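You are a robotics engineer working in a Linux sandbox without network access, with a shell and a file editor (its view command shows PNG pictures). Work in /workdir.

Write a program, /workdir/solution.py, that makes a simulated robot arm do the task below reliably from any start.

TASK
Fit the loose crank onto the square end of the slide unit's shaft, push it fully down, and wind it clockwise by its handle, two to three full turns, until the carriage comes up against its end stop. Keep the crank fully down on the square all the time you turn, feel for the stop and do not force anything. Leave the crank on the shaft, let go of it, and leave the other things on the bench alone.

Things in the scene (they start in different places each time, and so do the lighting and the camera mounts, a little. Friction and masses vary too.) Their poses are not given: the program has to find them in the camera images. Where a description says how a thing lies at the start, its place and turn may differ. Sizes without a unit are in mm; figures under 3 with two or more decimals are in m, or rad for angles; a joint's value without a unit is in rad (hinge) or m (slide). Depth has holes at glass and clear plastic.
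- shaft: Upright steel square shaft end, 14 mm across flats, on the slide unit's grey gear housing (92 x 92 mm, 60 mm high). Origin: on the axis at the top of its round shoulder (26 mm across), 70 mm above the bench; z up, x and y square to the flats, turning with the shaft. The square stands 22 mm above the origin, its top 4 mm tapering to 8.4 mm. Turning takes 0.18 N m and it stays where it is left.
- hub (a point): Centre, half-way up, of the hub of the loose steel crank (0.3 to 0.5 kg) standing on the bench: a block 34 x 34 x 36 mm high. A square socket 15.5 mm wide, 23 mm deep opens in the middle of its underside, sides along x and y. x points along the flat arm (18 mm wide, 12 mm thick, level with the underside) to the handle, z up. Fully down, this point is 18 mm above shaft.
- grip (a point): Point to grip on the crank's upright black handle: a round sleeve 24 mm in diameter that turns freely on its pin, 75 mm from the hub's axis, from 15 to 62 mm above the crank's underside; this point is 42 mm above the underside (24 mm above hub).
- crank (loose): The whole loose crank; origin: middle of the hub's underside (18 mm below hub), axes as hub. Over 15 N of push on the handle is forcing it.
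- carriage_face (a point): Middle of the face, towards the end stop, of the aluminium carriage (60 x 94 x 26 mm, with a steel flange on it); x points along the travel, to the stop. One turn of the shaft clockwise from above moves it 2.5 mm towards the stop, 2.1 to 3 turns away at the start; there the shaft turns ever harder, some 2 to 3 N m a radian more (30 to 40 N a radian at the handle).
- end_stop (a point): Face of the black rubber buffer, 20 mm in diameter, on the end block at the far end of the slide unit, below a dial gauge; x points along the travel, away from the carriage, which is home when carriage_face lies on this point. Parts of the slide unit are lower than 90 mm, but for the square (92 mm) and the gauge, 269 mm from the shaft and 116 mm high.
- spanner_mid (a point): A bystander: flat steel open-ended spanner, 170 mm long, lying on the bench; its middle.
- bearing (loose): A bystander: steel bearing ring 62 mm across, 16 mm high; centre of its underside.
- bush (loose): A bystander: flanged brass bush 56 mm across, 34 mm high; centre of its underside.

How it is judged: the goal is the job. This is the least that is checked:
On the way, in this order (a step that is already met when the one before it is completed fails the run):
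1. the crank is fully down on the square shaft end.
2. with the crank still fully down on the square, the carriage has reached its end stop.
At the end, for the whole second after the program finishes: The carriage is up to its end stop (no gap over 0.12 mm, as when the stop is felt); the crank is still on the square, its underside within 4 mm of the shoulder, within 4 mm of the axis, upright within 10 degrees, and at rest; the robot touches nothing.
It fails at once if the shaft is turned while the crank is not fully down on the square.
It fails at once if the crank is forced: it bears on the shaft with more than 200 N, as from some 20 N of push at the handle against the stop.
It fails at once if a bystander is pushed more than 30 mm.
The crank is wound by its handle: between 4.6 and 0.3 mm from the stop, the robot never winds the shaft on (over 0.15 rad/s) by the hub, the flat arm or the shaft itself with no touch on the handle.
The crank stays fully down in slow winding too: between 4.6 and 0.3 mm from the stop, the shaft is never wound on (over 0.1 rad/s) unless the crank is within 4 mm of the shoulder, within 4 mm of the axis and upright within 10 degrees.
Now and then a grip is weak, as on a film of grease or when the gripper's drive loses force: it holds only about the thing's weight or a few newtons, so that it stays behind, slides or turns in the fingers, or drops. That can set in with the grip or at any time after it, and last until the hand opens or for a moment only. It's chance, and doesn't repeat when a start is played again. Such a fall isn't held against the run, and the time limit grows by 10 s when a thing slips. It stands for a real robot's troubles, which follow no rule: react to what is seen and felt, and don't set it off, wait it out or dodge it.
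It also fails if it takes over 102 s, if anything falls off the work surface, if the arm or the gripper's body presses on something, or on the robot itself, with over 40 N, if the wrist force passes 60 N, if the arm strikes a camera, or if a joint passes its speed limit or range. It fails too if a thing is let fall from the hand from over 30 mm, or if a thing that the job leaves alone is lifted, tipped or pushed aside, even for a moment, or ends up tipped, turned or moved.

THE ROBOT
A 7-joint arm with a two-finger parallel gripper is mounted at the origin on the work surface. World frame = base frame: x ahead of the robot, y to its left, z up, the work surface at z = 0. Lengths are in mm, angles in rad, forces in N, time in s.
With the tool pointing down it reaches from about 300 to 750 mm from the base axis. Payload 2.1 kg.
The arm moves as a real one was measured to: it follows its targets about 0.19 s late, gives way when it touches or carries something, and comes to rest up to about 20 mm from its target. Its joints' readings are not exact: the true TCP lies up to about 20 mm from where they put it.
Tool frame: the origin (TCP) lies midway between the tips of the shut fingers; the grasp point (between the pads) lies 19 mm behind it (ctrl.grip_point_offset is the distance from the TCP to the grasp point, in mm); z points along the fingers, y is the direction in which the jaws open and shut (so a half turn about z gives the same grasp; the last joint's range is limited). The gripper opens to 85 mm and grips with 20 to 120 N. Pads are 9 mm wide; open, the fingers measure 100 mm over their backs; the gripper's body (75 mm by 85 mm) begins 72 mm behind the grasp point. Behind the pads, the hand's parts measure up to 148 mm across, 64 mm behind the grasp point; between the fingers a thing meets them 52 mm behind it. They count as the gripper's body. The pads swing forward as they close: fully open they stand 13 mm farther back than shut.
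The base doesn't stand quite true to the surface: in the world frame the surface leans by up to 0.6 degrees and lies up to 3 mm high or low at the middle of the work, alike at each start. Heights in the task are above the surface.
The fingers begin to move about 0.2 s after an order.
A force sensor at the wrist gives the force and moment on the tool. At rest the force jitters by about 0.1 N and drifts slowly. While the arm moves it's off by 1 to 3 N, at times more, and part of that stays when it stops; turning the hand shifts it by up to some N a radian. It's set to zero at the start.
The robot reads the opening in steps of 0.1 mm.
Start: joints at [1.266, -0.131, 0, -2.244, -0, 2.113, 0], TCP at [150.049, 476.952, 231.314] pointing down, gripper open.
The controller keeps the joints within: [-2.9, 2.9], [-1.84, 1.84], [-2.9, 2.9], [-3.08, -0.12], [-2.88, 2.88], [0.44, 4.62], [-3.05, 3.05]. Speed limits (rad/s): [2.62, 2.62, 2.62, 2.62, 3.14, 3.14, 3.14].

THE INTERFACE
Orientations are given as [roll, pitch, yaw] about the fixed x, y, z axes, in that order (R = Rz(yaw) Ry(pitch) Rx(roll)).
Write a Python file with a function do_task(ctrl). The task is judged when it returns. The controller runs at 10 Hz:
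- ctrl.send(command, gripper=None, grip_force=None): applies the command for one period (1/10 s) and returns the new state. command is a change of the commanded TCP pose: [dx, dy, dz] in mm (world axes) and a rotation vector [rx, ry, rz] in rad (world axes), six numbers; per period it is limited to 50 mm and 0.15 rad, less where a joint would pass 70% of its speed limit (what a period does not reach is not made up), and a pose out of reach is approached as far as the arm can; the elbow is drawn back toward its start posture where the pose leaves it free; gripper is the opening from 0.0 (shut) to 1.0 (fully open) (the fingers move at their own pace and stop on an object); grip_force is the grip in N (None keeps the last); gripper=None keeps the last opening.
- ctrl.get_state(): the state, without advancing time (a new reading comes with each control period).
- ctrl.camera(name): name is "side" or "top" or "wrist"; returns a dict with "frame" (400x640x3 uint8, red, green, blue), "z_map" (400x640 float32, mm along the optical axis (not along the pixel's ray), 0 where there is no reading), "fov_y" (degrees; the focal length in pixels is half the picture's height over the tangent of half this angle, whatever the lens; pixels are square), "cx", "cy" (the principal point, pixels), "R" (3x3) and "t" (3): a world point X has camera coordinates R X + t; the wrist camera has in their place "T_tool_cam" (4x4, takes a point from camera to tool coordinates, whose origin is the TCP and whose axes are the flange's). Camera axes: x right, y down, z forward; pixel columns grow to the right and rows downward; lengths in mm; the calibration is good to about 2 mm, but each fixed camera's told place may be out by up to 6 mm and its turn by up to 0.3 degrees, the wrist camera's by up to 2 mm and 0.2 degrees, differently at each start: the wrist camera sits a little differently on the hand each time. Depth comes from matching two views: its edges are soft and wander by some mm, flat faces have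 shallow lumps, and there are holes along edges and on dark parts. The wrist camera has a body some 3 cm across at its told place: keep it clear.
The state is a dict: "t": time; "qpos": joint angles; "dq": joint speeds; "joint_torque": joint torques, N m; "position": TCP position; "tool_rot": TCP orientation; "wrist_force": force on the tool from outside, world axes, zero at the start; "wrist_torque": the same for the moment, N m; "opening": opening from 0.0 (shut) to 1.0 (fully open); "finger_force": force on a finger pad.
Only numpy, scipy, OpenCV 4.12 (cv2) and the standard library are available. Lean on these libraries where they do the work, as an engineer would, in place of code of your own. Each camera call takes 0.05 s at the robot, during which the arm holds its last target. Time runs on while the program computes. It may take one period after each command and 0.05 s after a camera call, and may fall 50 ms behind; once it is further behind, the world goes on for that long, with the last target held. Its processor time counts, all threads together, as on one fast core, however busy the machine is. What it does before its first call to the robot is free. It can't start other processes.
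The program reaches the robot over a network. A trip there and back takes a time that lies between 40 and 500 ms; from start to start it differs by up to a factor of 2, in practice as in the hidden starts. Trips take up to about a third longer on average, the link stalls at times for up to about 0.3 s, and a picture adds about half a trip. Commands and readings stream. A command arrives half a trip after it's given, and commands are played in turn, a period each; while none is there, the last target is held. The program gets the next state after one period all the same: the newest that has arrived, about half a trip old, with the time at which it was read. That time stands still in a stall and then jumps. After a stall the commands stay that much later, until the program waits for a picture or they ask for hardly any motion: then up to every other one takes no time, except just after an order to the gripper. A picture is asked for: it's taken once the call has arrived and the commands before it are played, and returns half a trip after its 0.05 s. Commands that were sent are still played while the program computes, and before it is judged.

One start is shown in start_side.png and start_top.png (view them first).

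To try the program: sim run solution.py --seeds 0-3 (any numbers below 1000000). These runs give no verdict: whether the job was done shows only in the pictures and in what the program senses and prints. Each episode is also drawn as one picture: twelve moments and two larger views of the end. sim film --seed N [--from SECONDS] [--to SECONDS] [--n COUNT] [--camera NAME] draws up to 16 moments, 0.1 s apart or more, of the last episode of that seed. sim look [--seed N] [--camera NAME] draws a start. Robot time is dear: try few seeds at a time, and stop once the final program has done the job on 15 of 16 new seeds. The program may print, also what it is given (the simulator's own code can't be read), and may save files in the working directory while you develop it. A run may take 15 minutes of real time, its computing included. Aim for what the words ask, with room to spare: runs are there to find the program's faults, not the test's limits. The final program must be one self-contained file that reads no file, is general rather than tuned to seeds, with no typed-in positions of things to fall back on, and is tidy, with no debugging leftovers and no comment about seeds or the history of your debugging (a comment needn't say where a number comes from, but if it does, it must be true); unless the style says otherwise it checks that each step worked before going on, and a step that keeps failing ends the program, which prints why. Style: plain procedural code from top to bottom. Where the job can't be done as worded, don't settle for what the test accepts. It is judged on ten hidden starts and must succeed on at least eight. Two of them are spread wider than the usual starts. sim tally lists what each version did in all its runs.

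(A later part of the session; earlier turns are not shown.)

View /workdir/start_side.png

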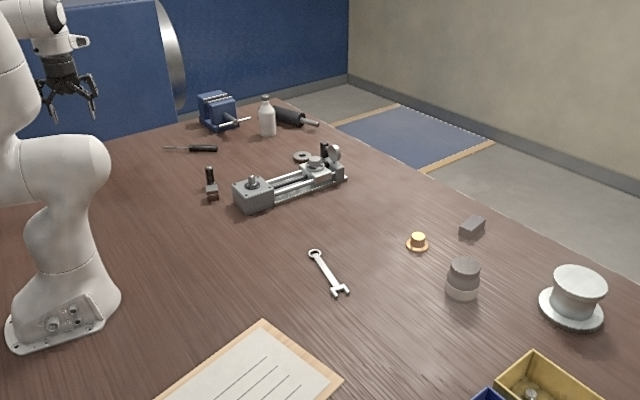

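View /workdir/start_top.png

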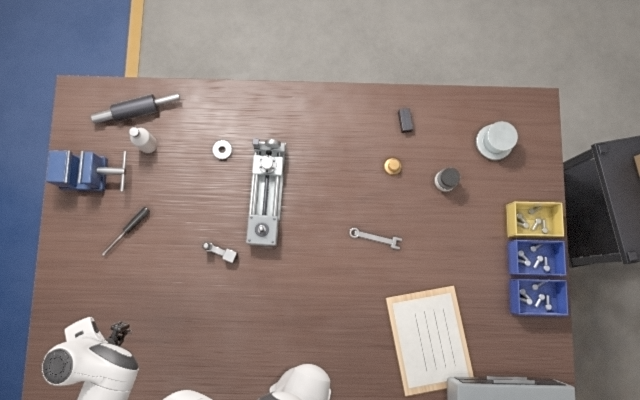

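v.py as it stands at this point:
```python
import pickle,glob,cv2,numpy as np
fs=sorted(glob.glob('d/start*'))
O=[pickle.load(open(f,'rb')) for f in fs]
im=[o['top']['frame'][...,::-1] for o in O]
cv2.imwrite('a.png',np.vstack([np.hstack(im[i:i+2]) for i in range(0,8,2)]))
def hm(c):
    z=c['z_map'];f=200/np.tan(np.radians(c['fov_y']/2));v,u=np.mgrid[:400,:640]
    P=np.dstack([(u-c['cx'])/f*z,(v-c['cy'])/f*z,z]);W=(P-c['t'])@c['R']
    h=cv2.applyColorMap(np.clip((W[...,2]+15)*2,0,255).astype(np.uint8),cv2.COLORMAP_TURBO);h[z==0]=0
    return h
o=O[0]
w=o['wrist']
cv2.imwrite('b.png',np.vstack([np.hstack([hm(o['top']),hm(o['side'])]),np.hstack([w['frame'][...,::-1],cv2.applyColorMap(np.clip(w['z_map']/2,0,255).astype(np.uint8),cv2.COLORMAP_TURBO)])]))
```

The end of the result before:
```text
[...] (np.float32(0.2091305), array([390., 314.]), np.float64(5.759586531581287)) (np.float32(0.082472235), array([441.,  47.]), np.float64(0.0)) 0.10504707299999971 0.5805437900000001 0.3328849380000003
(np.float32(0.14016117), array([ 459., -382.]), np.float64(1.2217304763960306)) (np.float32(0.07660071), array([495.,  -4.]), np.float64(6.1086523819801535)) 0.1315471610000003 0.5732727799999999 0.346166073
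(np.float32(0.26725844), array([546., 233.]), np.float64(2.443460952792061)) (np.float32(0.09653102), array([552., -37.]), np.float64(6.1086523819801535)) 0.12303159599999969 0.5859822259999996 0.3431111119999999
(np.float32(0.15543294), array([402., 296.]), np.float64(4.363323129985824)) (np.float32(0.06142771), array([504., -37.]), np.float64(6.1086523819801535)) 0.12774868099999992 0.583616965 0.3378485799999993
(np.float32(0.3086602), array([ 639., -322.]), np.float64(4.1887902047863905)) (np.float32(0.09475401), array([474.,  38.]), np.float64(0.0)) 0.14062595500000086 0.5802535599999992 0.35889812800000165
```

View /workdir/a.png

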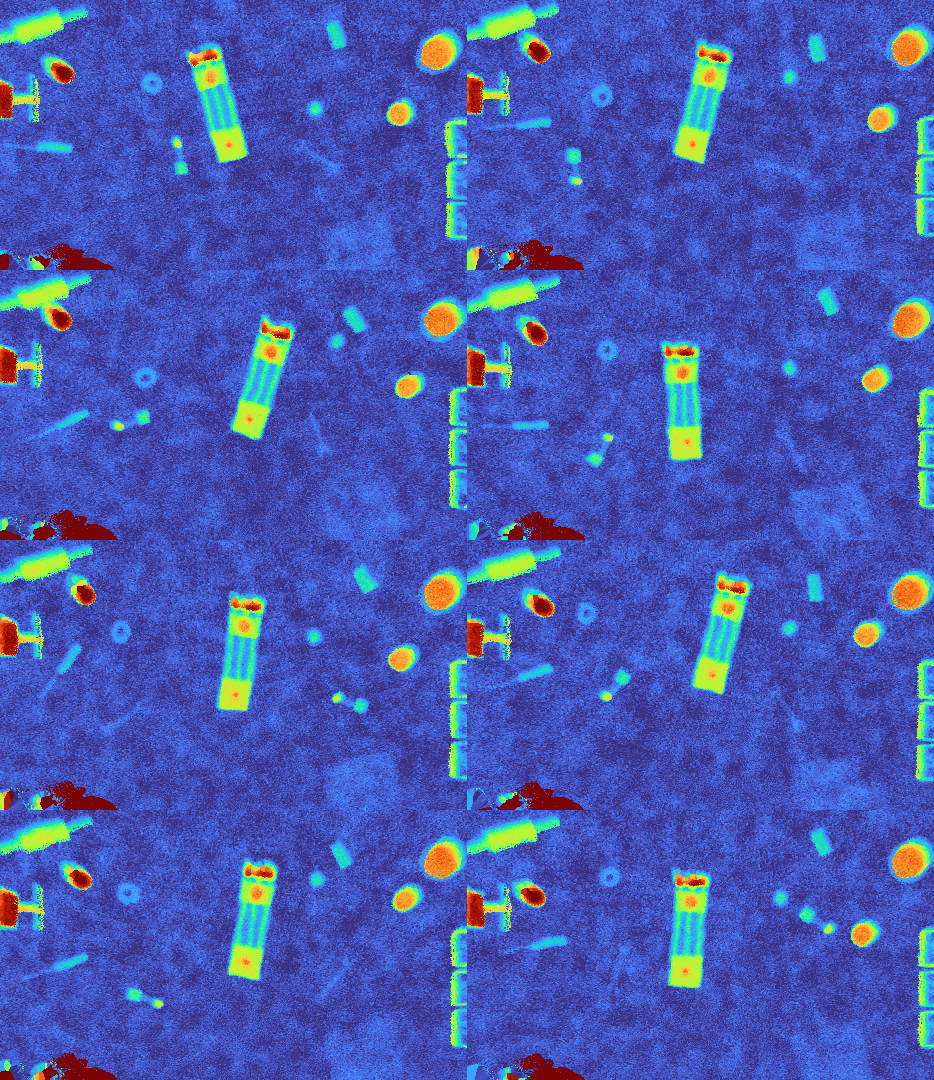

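```bash
cd /workdir; sed '/^if __name__/,$d' co.py > base.py; cat base.py > e1.py; cat >> e1.py <<'E'
import pickle,os
def down(y): return Rot.from_euler('xyz',[np.pi,0,y])
def do_task(ctrl):
    L=[];P=[]
    s=ctrl.get_state();cp=s['position'].copy();cr=Rot.from_euler('xyz',s['tool_rot'])
    def step(p,r,**k):
        nonlocal cp,cr
        s=ctrl.send(np.r_[p-cp,(r*cr.inv()).as_rotvec()],**k);cp=np.array(p,float);cr=r
        L.append(dict(s,cp=cp,cr=cr.as_rotvec()));return s
    def move(p,r,v=250,w=1.0,wait=10):
        p0,r0=cp,cr;d=(r*r0.inv()).as_rotvec()
        n=int(max(np.linalg.norm(p-p0)/v,np.linalg.norm(d)/w)*15)+2
        for i in range(1,n+1):
            u=i/n;u=u*u*(3-2*u)
            step(p0+u*(p-p0),Rot.from_rotvec(u*d)*r0)
        for i in range(wait):step(p,r)
    def pic(tag):
        c=ctrl.camera('wrist');P.append((tag,c,ctrl.get_state()))
    H=height_map(ctrl.camera('top'))
    _,c,ca=match(H,crank_h,112,np.radians(np.arange(0,360,10)))
    _,u,ua=match(H,unit_h,270,np.radians(np.arange(0,360,10)))
    b=np.arctan2(c[1],c[0]);y=b+(ca-b+np.pi/2)%np.pi-np.pi/2
    move(np.r_[c,200],down(y));pic('c200')
    move(np.r_[c,100],down(y));pic('c100')
    move(np.r_[c,70],down(y));pic('c70')
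    move(np.r_[c,160],down(y),wait=0)
    move(np.r_[u,160],down(0));pic('s160')
    move(np.r_[u,110],down(0));pic('s110')
    move(np.r_[u+[40,0],110],down(0));pic('s110b')
    move(np.r_[u+[70,0],110],down(0));pic('s110c')
    move(np.r_[u+[75,0],150],down(0));
    a=0
    for v,T in ((80,2),(30,.5)):
        for i in range(int(T*471/v*10)):
            a-=v/750;step(np.r_[u,150]+75*unit(a),down(0))
    for i in range(10):step(cp,cr)
    for d in (1,1,1,1,1,-1,-1,-1,-1,-1,-1,-1,-1):
        for i in range(4):step(cp+np.array([1,1,0])*d*(i==0),cr)
    pickle.dump((L,P,c,ca,u,ua),open('d/e1_%d.pkl'%c[1],'wb'))
E
sim run e1.py --seeds 0-1; ls d
```

```text
seed 0: ran (46.86 s, 0.83 s of it while the program computed)
  peaks (forces smoothed over 0.04 s; joint_speed as a share of its limit): {'wrist_N': 1.17, 'joint_speed': 0.26}
seed 1: ran (44.71 s, 0.82 s of it while the program computed)
  peaks (forces smoothed over 0.04 s; joint_speed as a share of its limit): {'wrist_N': 1.21, 'joint_speed': 0.17}
seed 0 drawn, picture: /workdir/pics/film_10_0.png
seed 1 drawn, picture: /workdir/pics/film_10_1.png
2 run
e1_155.pkl
e1_272.pkl
start0_859.pkl
start1_861.pkl
start2_857.pkl
start3_866.pkl
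start4_1383.pkl
start5_1380.pkl
start6_1389.pkl
start7_1386.pkl
```

```bash
cd /workdir; cat > v.py <<'E'
import pickle,glob,cv2,numpy as np
from base import *
rows=[]
for n,f in enumerate(sorted(glob.glob('d/e1*'))):
    L,P,*_=pickle.load(open(f,'rb'))
    ims=[]
    for tag,c,s in P:
        ims.append(c['frame'][...,::-1])
        if tag in('c100','s110'): ims.append(cv2.applyColorMap(np.clip((c['z_map']-140)*1.6,0,255).astype(np.uint8),cv2.COLORMAP_TURBO))
    cv2.imwrite('ab'[n]+'.png',np.vstack([np.hstack(ims[i:i+3]) for i in range(0,9,3)]))
E
python3 v.py; python3 -c "import matplotlib; print(1)"
```

View /workdir/a.png

View /workdir/b.png

```text
Traceback (most recent call last):
  File "<string>", line 1, in <module>
    import matplotlib; print(1)
    ^^^^^^^^^^^^^^^^^
ModuleNotFoundError: No module named 'matplotlib'
```

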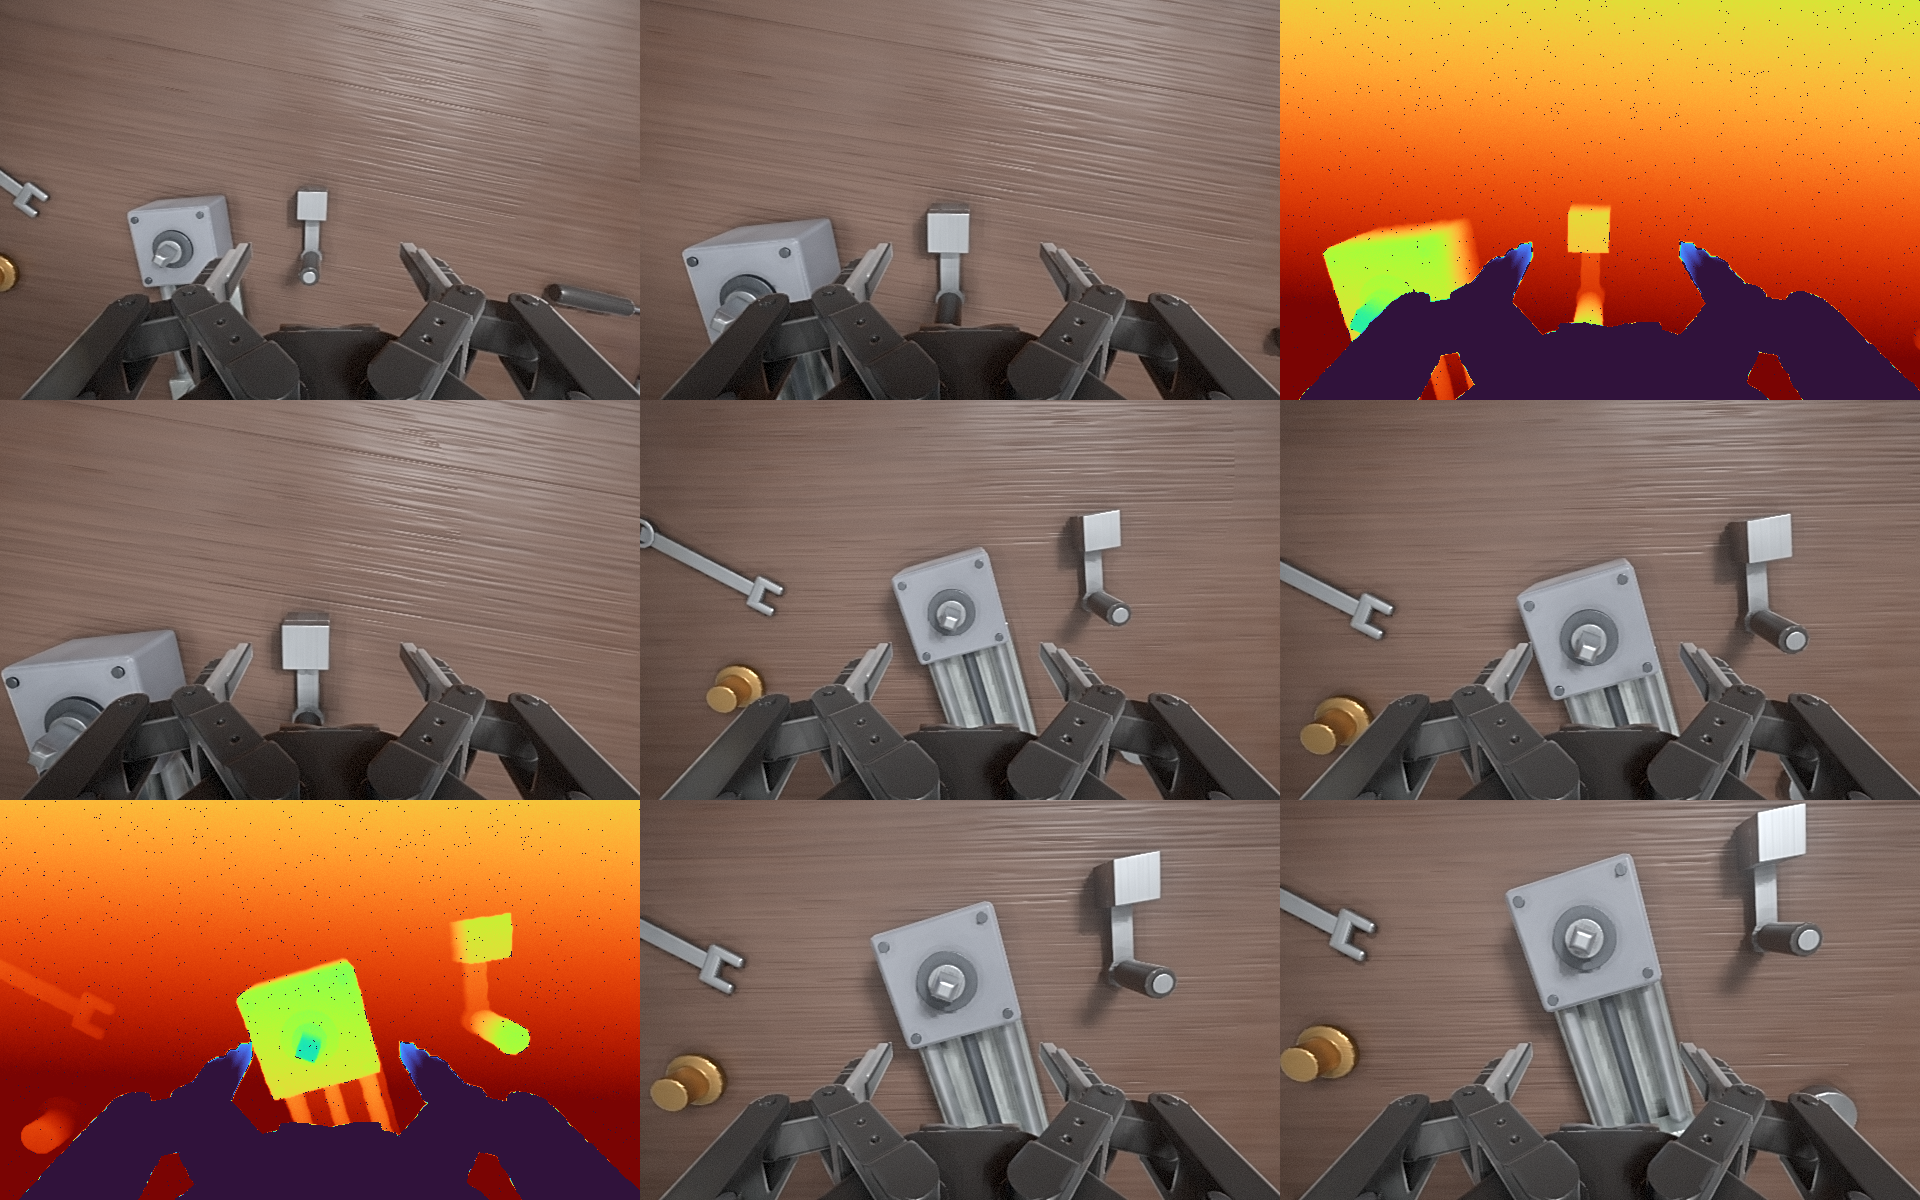

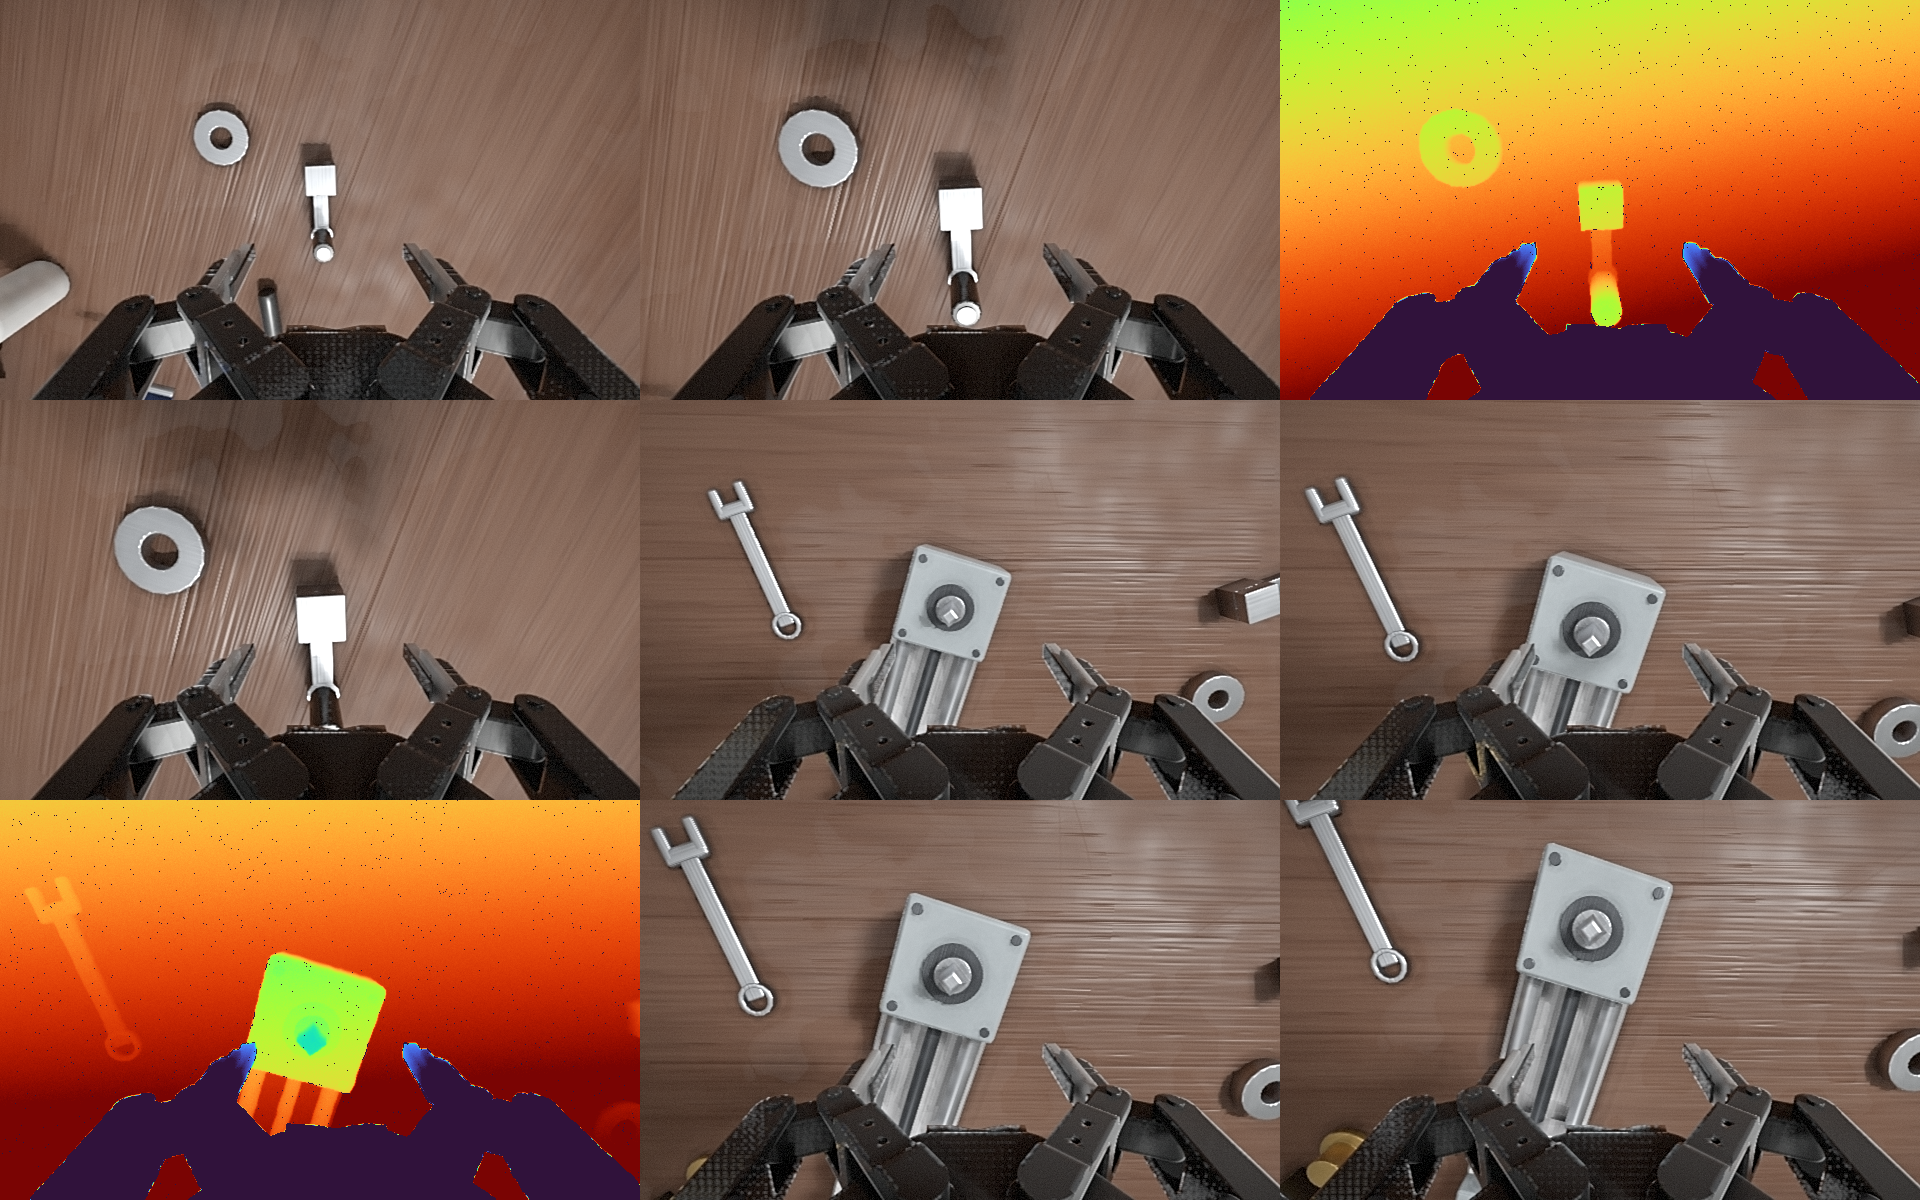

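```bash
cd /workdir; cat > plot.py <<'E'
import numpy as np,cv2
def plot(panels,fn,W=1500,Hh=230):
    out=[]
    cols=[(0,0,220),(0,150,0),(220,0,0),(0,0,0),(200,0,200),(0,160,200),(150,150,0)]
    for name,t,Y in panels:
        Y=np.asarray(Y,float).reshape(len(t),-1);t=np.asarray(t,float)
        im=np.full((Hh,W,3),255,np.uint8);lo,hi=np.nanmin(Y),np.nanmax(Y)+1e-9
        def ticks(a,b,n):
            s=10**np.floor(np.log10((b-a)/n));s*=[m for m in(1,2,5,10) if (b-a)/(s*m)<=n][0]
            return np.arange(np.ceil(a/s),np.floor(b/s)+1)*s
        X=lambda x:(50+(x-t.min())/(t.max()-t.min())*(W-60));Yp=lambda y:(Hh-15-(y-lo)/(hi-lo)*(Hh-25))
        for y in ticks(lo,hi,8):cv2.line(im,(50,int(Yp(y))),(W,int(Yp(y))),(220,)*3);cv2.putText(im,'%g'%round(y,4),(2,int(Yp(y))+4),0,.4,(0,0,0))
        for x in ticks(t.min(),t.max(),25):cv2.line(im,(int(X(x)),0),(int(X(x)),Hh-15),(220,)*3);cv2.putText(im,'%g'%x,(int(X(x))-6,Hh-3),0,.4,(0,0,0))
        for k in range(Y.shape[1]):cv2.polylines(im,[np.c_[X(t),Yp(Y[:,k])].astype(np.int32)],False,cols[k],1,cv2.LINE_AA)
        cv2.putText(im,name,(60,14),0,.5,(0,0,0));out.append(im)
    cv2.imwrite(fn,np.vstack(out))
E
cat > v.py <<'E'
import pickle,glob,cv2,numpy as np
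from base import *
from plot import plot
np.set_printoptions(precision=2,suppress=True,linewidth=160)
for n,f in enumerate(sorted(glob.glob('d/e1*'))):
    L,P,*r=pickle.load(open(f,'rb'));print(r)
    g=lambda k:np.array([l[k] for l in L]);t=g('t')
    er=np.degrees((Rot.from_euler('xyz',g('tool_rot'))*Rot.from_rotvec(g('cr')).inv()).as_rotvec())
    plot([('pos',t,g('position')),('err',t,np.clip(g('position')-g('cp'),-40,40)),('rot err',t,np.clip(er,-6,6)),('F',t,g('wrist_force')),('M',t,g('wrist_torque'))],'ab'[n]+'.png')
    for tag,c,s in P:
        R=Rot.from_euler('xyz',s['tool_rot']).as_matrix();T=c['T_tool_cam']
        W=(cloud(c)[c['z_map']>0]@T[:3,:3].T+T[:3,3])@R.T+s['position']
        W=W[W[:,2]<30];W[:,:2]-=s['position'][:2]
        pl=fit_plane(W[::5],(10,4,2));res=W[:,2]-W[:,:2]@pl[:2]-pl[2]
        print(tag,s['position'],np.degrees(s['tool_rot']),np.degrees(pl[:2]),pl[2],np.std(res[abs(res)<3]))
    print(g('position')[-55::4]); print(np.diff(t)[200:260])
E
python3 v.py
```

View /workdir/a.png

View /workdir/b.png

```text
[array([453., 155.]), np.float64(0.17453292519943295), array([528.,   8.]), np.float64(0.3490658503988659)]
c200 [448.06 150.39 199.62] [179.28   0.55  11.  ] [1.54 0.21] 6.60361744374539 0.7848876553873495
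c100 [452.11 152.26  97.16] [178.88   0.84   9.74] [1.53 0.26] 6.876240283891912 0.7015500919531505
c70 [451.29 152.57  68.33] [179.02   0.76   9.64] [1.53 0.28] 6.899444981251058 0.6849400972948968
s160 [528.88   6.2  157.29] [179.19  -1.01  -0.2 ] [ 1.47 -0.39] 6.862980542013464 0.7500870158209624
s110 [526.22   6.32 106.62] [179.12   0.94  -0.4 ] [ 1.48 -0.37] 6.711842536789807 0.7180232031768555
s110b [568.32   6.34 107.35] [179.14  -0.85  -0.41] [ 1.49 -0.45] 7.377400123108962 0.7157499308379139
s110c [598.79   6.51 107.46] [179.18  -1.04  -0.45] [ 1.5  -0.51] 7.734802138591243 0.7152780993631653
[[456.15  -4.43 147.39]
 [456.16  -3.93 147.39]
 [456.4   -2.36 147.46]
 [456.64  -1.04 147.52]
 [456.87   0.03 147.59]
 [457.09   1.08 147.65]
 [457.32   2.12 147.71]
 [457.33   1.07 147.72]
 [457.33   0.32 147.73]
 [457.33  -0.5  147.73]
 [457.33  -1.31 147.73]
 [456.73  -2.11 147.25]
 [455.85  -2.92 147.08]
 [454.79  -3.69 147.14]]
[0.11 0.1  0.09 0.1  0.11 0.1  0.09 0.1  0.1  0.11 0.09 0.11 0.09 0.11 0.09 0.11 0.09 0.1  0.11 0.09 0.1  0.1  0.11 0.09 0.1  0.1  0.09 0.11 0.1  0.11 0.1
 0.1  0.09 0.1  0.1  0.1  0.11 0.09 0.1  0.1  0.11 0.1  0.09 0.1  0.07 0.   0.24 0.09 0.1  0.1  0.1  0.11 0.1  0.09 0.11 0.09 0.11 0.09 0.11 0.09]
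[array([516., 272.]), np.float64(1.9198621771937625), array([510., -49.]), np.float64(5.934119456780721)]
c200 [514.66 270.9  197.12] [179.98  -0.07 109.53] [1.75 0.51] 9.239173488037919 0.7754688046279005
c100 [514.81 270.25  95.26] [-178.63    0.32  109.51] [1.75 0.54] 9.243854910595534 0.6940528448796452
c70 [513.62 271.05  67.47] [-178.67   -0.07  109.47] [1.77 0.52] 9.251881347151043 0.6792543465189191
s160 [512.48 -48.15 156.91] [-179.47    1.13    0.92] [ 1.39 -0.68] 6.720430960587309 0.7495895083501775
s110 [507.92 -49.04 107.08] [-179.9     0.96    0.91] [ 1.4  -0.65] 6.725036998596269 0.715668117404193
s110b [549.57 -49.73 107.4 ] [179.8   -0.64   1.18] [ 1.41 -0.72] 7.353924159955992 0.7157829660218136
s110c [580.67 -49.57 107.35] [179.8   -0.99   1.14] [ 1.42 -0.77] 7.751199649933298 0.7131953081102848
[[437.23 -61.52 147.66]
 [437.25 -61.46 147.65]
 [437.55 -60.43 147.69]
 [437.96 -59.01 147.75]
 [438.35 -57.7  147.81]
 [438.75 -56.35 147.87]
 [439.11 -55.23 147.93]
 [439.2  -55.03 147.95]
 [439.01 -56.55 147.96]
 [438.91 -57.36 147.96]
 [438.81 -58.09 147.97]
 [438.11 -59.02 147.51]
 [437.32 -59.75 147.29]
 [436.34 -60.43 147.34]]
[0.11 0.1  0.09 0.11 0.09 0.11 0.1  0.1  0.09 0.1  0.1  0.11 0.1  0.08 0.   0.   0.32 0.1  0.1  0.1  0.1  0.09 0.1  0.11 0.1  0.1  0.1  0.1  0.1  0.1  0.08
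 0.12 0.09 0.1  0.11 0.1  0.09 0.11 0.09 0.11 0.1  0.1  0.04 0.   0.26 0.1  0.1  0.1  0.1  0.09 0.1  0.09 0.11 0.09 0.12 0.1  0.1  0.04 0.   0.  ]
```

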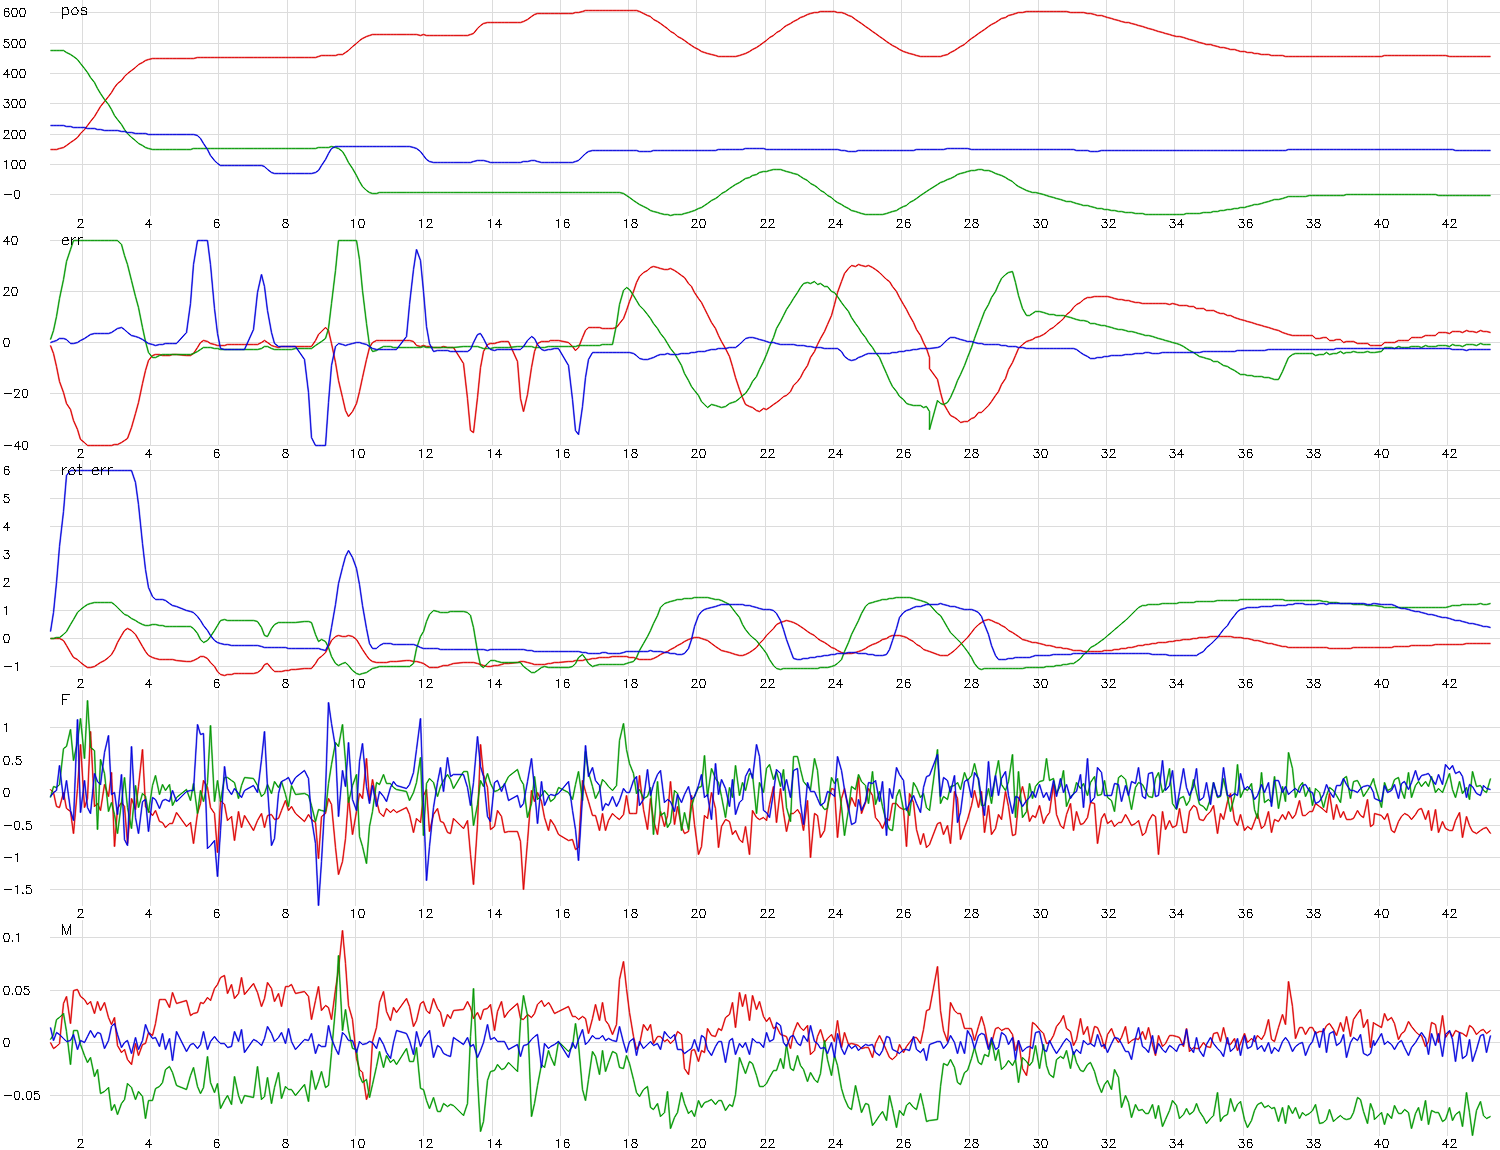

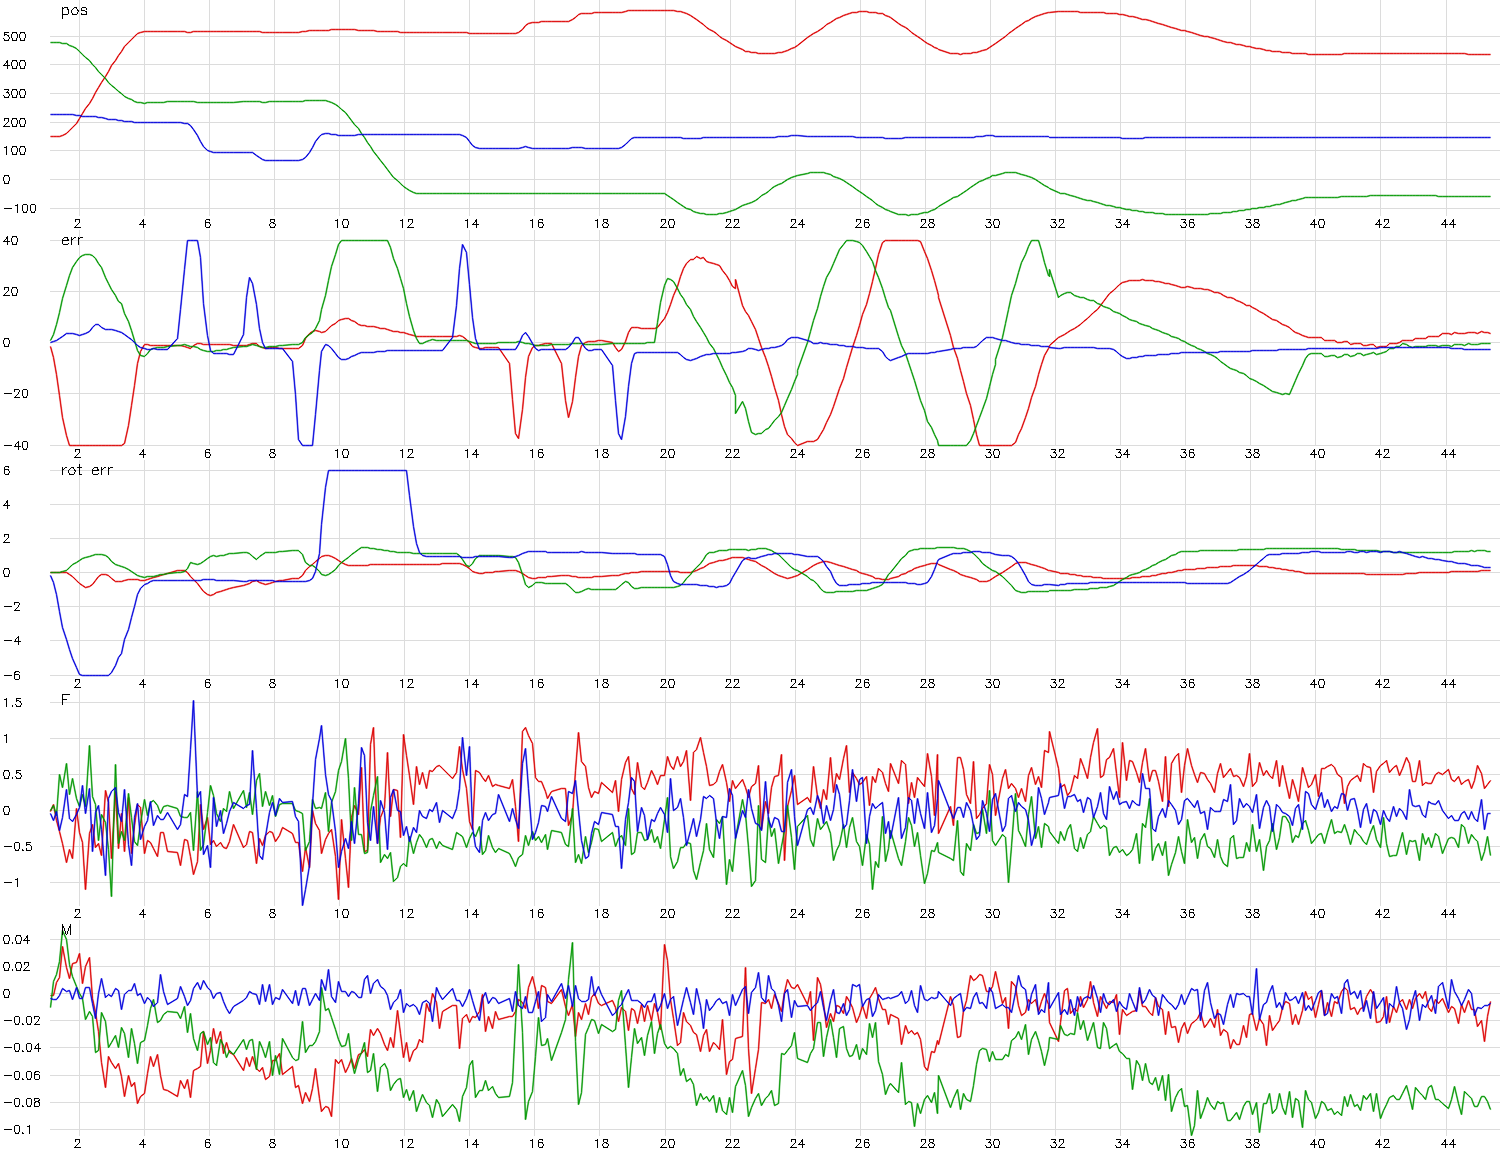

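```bash
cd /workdir; cat > v.py <<'E'
import pickle,glob,cv2,numpy as np
from base import *
np.set_printoptions(precision=2,suppress=True,linewidth=160)
rows=[]
for n,f in enumerate(sorted(glob.glob('d/e1*'))):
    L,P,*r=pickle.load(open(f,'rb'))
    A=[];B=[]
    for tag,c,s in P[3:]:
        R=Rot.from_euler('xyz',s['tool_rot']).as_matrix();T=c['T_tool_cam']
        W=(cloud(c)@T[:3,:3].T+T[:3,3])@R.T+s['position'];ok=c['z_map']>0
        Q=W[ok&(W[...,2]<30)];pl=fit_plane(Q[::5],(10,4,2));h=W[...,2]-W[...,:2]@pl[:2]-pl[2]
        m=ok&(h>84)&(h<97)&(np.linalg.norm(W[...,:2]-r[2],axis=2)<25)
        v,u=np.round(np.mean(np.nonzero(m),1)).astype(int);print(tag,W[m].mean(0),np.percentile(h[m],90))
        d=np.linalg.norm(W[...,:2]-W[m].mean(0)[:2],axis=2)
        print([round(np.median(h[ok&(d>a)&(d<a+2)]),1) for a in range(0,40,2)])
        sl=np.s_[v-36:v+36,u-36:u+36]
        A.append(cv2.resize(c['frame'][sl][...,::-1],None,fx=5,fy=5,interpolation=cv2.INTER_CUBIC))
        B.append(cv2.resize(cv2.applyColorMap(np.clip((h[sl]-55)*6,0,255).astype(np.uint8),cv2.COLORMAP_TURBO),None,fx=5,fy=5,interpolation=0))
    rows+=[np.hstack(A),np.hstack(B)]
cv2.imwrite('a.png',np.vstack(rows))
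E
python3 v.py
```

View /workdir/a.png

```text
s160 [538.47  -5.95  97.36] 92.54488796599558
[np.float64(92.4), np.float64(92.1), np.float64(89.2), np.float64(82.9), np.float64(71.0), np.float64(69.6), np.float64(65.5), np.float64(64.2), np.float64(64.4), np.float64(64.2), np.float64(247.3), np.float64(255.9), np.float64(259.4), np.float64(259.1), np.float64(261.1), np.float64(263.6), np.float64(242.5), np.float64(231.6), np.float64(231.3), np.float64(234.1)]
s110 [537.46  -5.43  97.31] 92.5471629125978
[np.float64(92.2), np.float64(91.9), np.float64(89.1), np.float64(81.4), np.float64(70.5), np.float64(69.5), np.float64(65.0), np.float64(64.5), np.float64(64.3), np.float64(194.7), np.float64(204.8), np.float64(207.6), np.float64(208.6), np.float64(213.5), np.float64(210.1), np.float64(193.8), np.float64(156.6), np.float64(161.3), np.float64(171.5), np.float64(181.8)]
s110b [538.21  -6.09  97.2 ] 92.54845976306913
[np.float64(92.0), np.float64(92.1), np.float64(90.9), np.float64(86.9), np.float64(219.2), np.float64(219.2), np.float64(211.1), np.float64(206.4), np.float64(203.3), np.float64(200.9), np.float64(203.6), np.float64(204.4), np.float64(208.3), np.float64(205.7), np.float64(200.7), np.float64(197.3), np.float64(187.9), np.float64(178.5), np.float64(61.5), np.float64(149.6)]
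s110c [538.86  -6.88  97.  ] 92.69567610476281
[np.float64(92.0), np.float64(92.0), np.float64(91.3), np.float64(87.3), np.float64(70.9), np.float64(70.2), np.float64(66.8), np.float64(64.3), np.float64(64.1), np.float64(64.2), np.float64(63.7), np.float64(60.6), np.float64(60.2), np.float64(60.1), np.float64(60.1), np.float64(60.1), np.float64(60.1), np.float64(60.1), np.float64(60.1), np.float64(217.2)]
s160 [514.98 -59.63  96.98] 92.39943633242105
[np.float64(92.3), np.float64(91.8), np.float64(90.8), np.float64(82.4), np.float64(244.1), np.float64(251.5), np.float64(256.9), np.float64(258.1), np.float64(265.4), np.float64(266.4), np.float64(258.5), np.float64(252.8), np.float64(248.8), np.float64(249.0), np.float64(246.6), np.float64(239.9), np.float64(216.4), np.float64(233.7), np.float64(232.6), np.float64(232.3)]
s110 [513.79 -58.43  96.95] 92.41894140237432
[np.float64(92.1), np.float64(92.0), np.float64(89.8), np.float64(82.6), np.float64(71.1), np.float64(69.8), np.float64(196.9), np.float64(204.6), np.float64(206.0), np.float64(206.6), np.float64(215.0), np.float64(214.9), np.float64(203.1), np.float64(198.9), np.float64(198.4), np.float64(195.7), np.float64(182.9), np.float64(163.8), np.float64(168.1), np.float64(177.4)]
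s110b [514.54 -58.89  96.92] 92.48367641025
[np.float64(91.8), np.float64(92.0), np.float64(91.3), np.float64(85.3), np.float64(70.8), np.float64(70.0), np.float64(65.9), np.float64(219.0), np.float64(217.8), np.float64(209.6), np.float64(202.3), np.float64(203.4), np.float64(204.7), np.float64(207.0), np.float64(207.5), np.float64(203.7), np.float64(197.7), np.float64(61.5), np.float64(60.7), np.float64(60.7)]
s110c [515.32 -59.86  96.84] 92.60003337720843
[np.float64(92.1), np.float64(92.2), np.float64(91.4), np.float64(88.8), np.float64(71.3), np.float64(70.2), np.float64(67.9), np.float64(64.2), np.float64(64.1), np.float64(64.1), np.float64(63.6), np.float64(60.6), np.float64(60.0), np.float64(60.0), np.float64(60.1), np.float64(60.0), np.float64(60.1), np.float64(60.1), np.float64(60.1), np.float64(60.0)]
```

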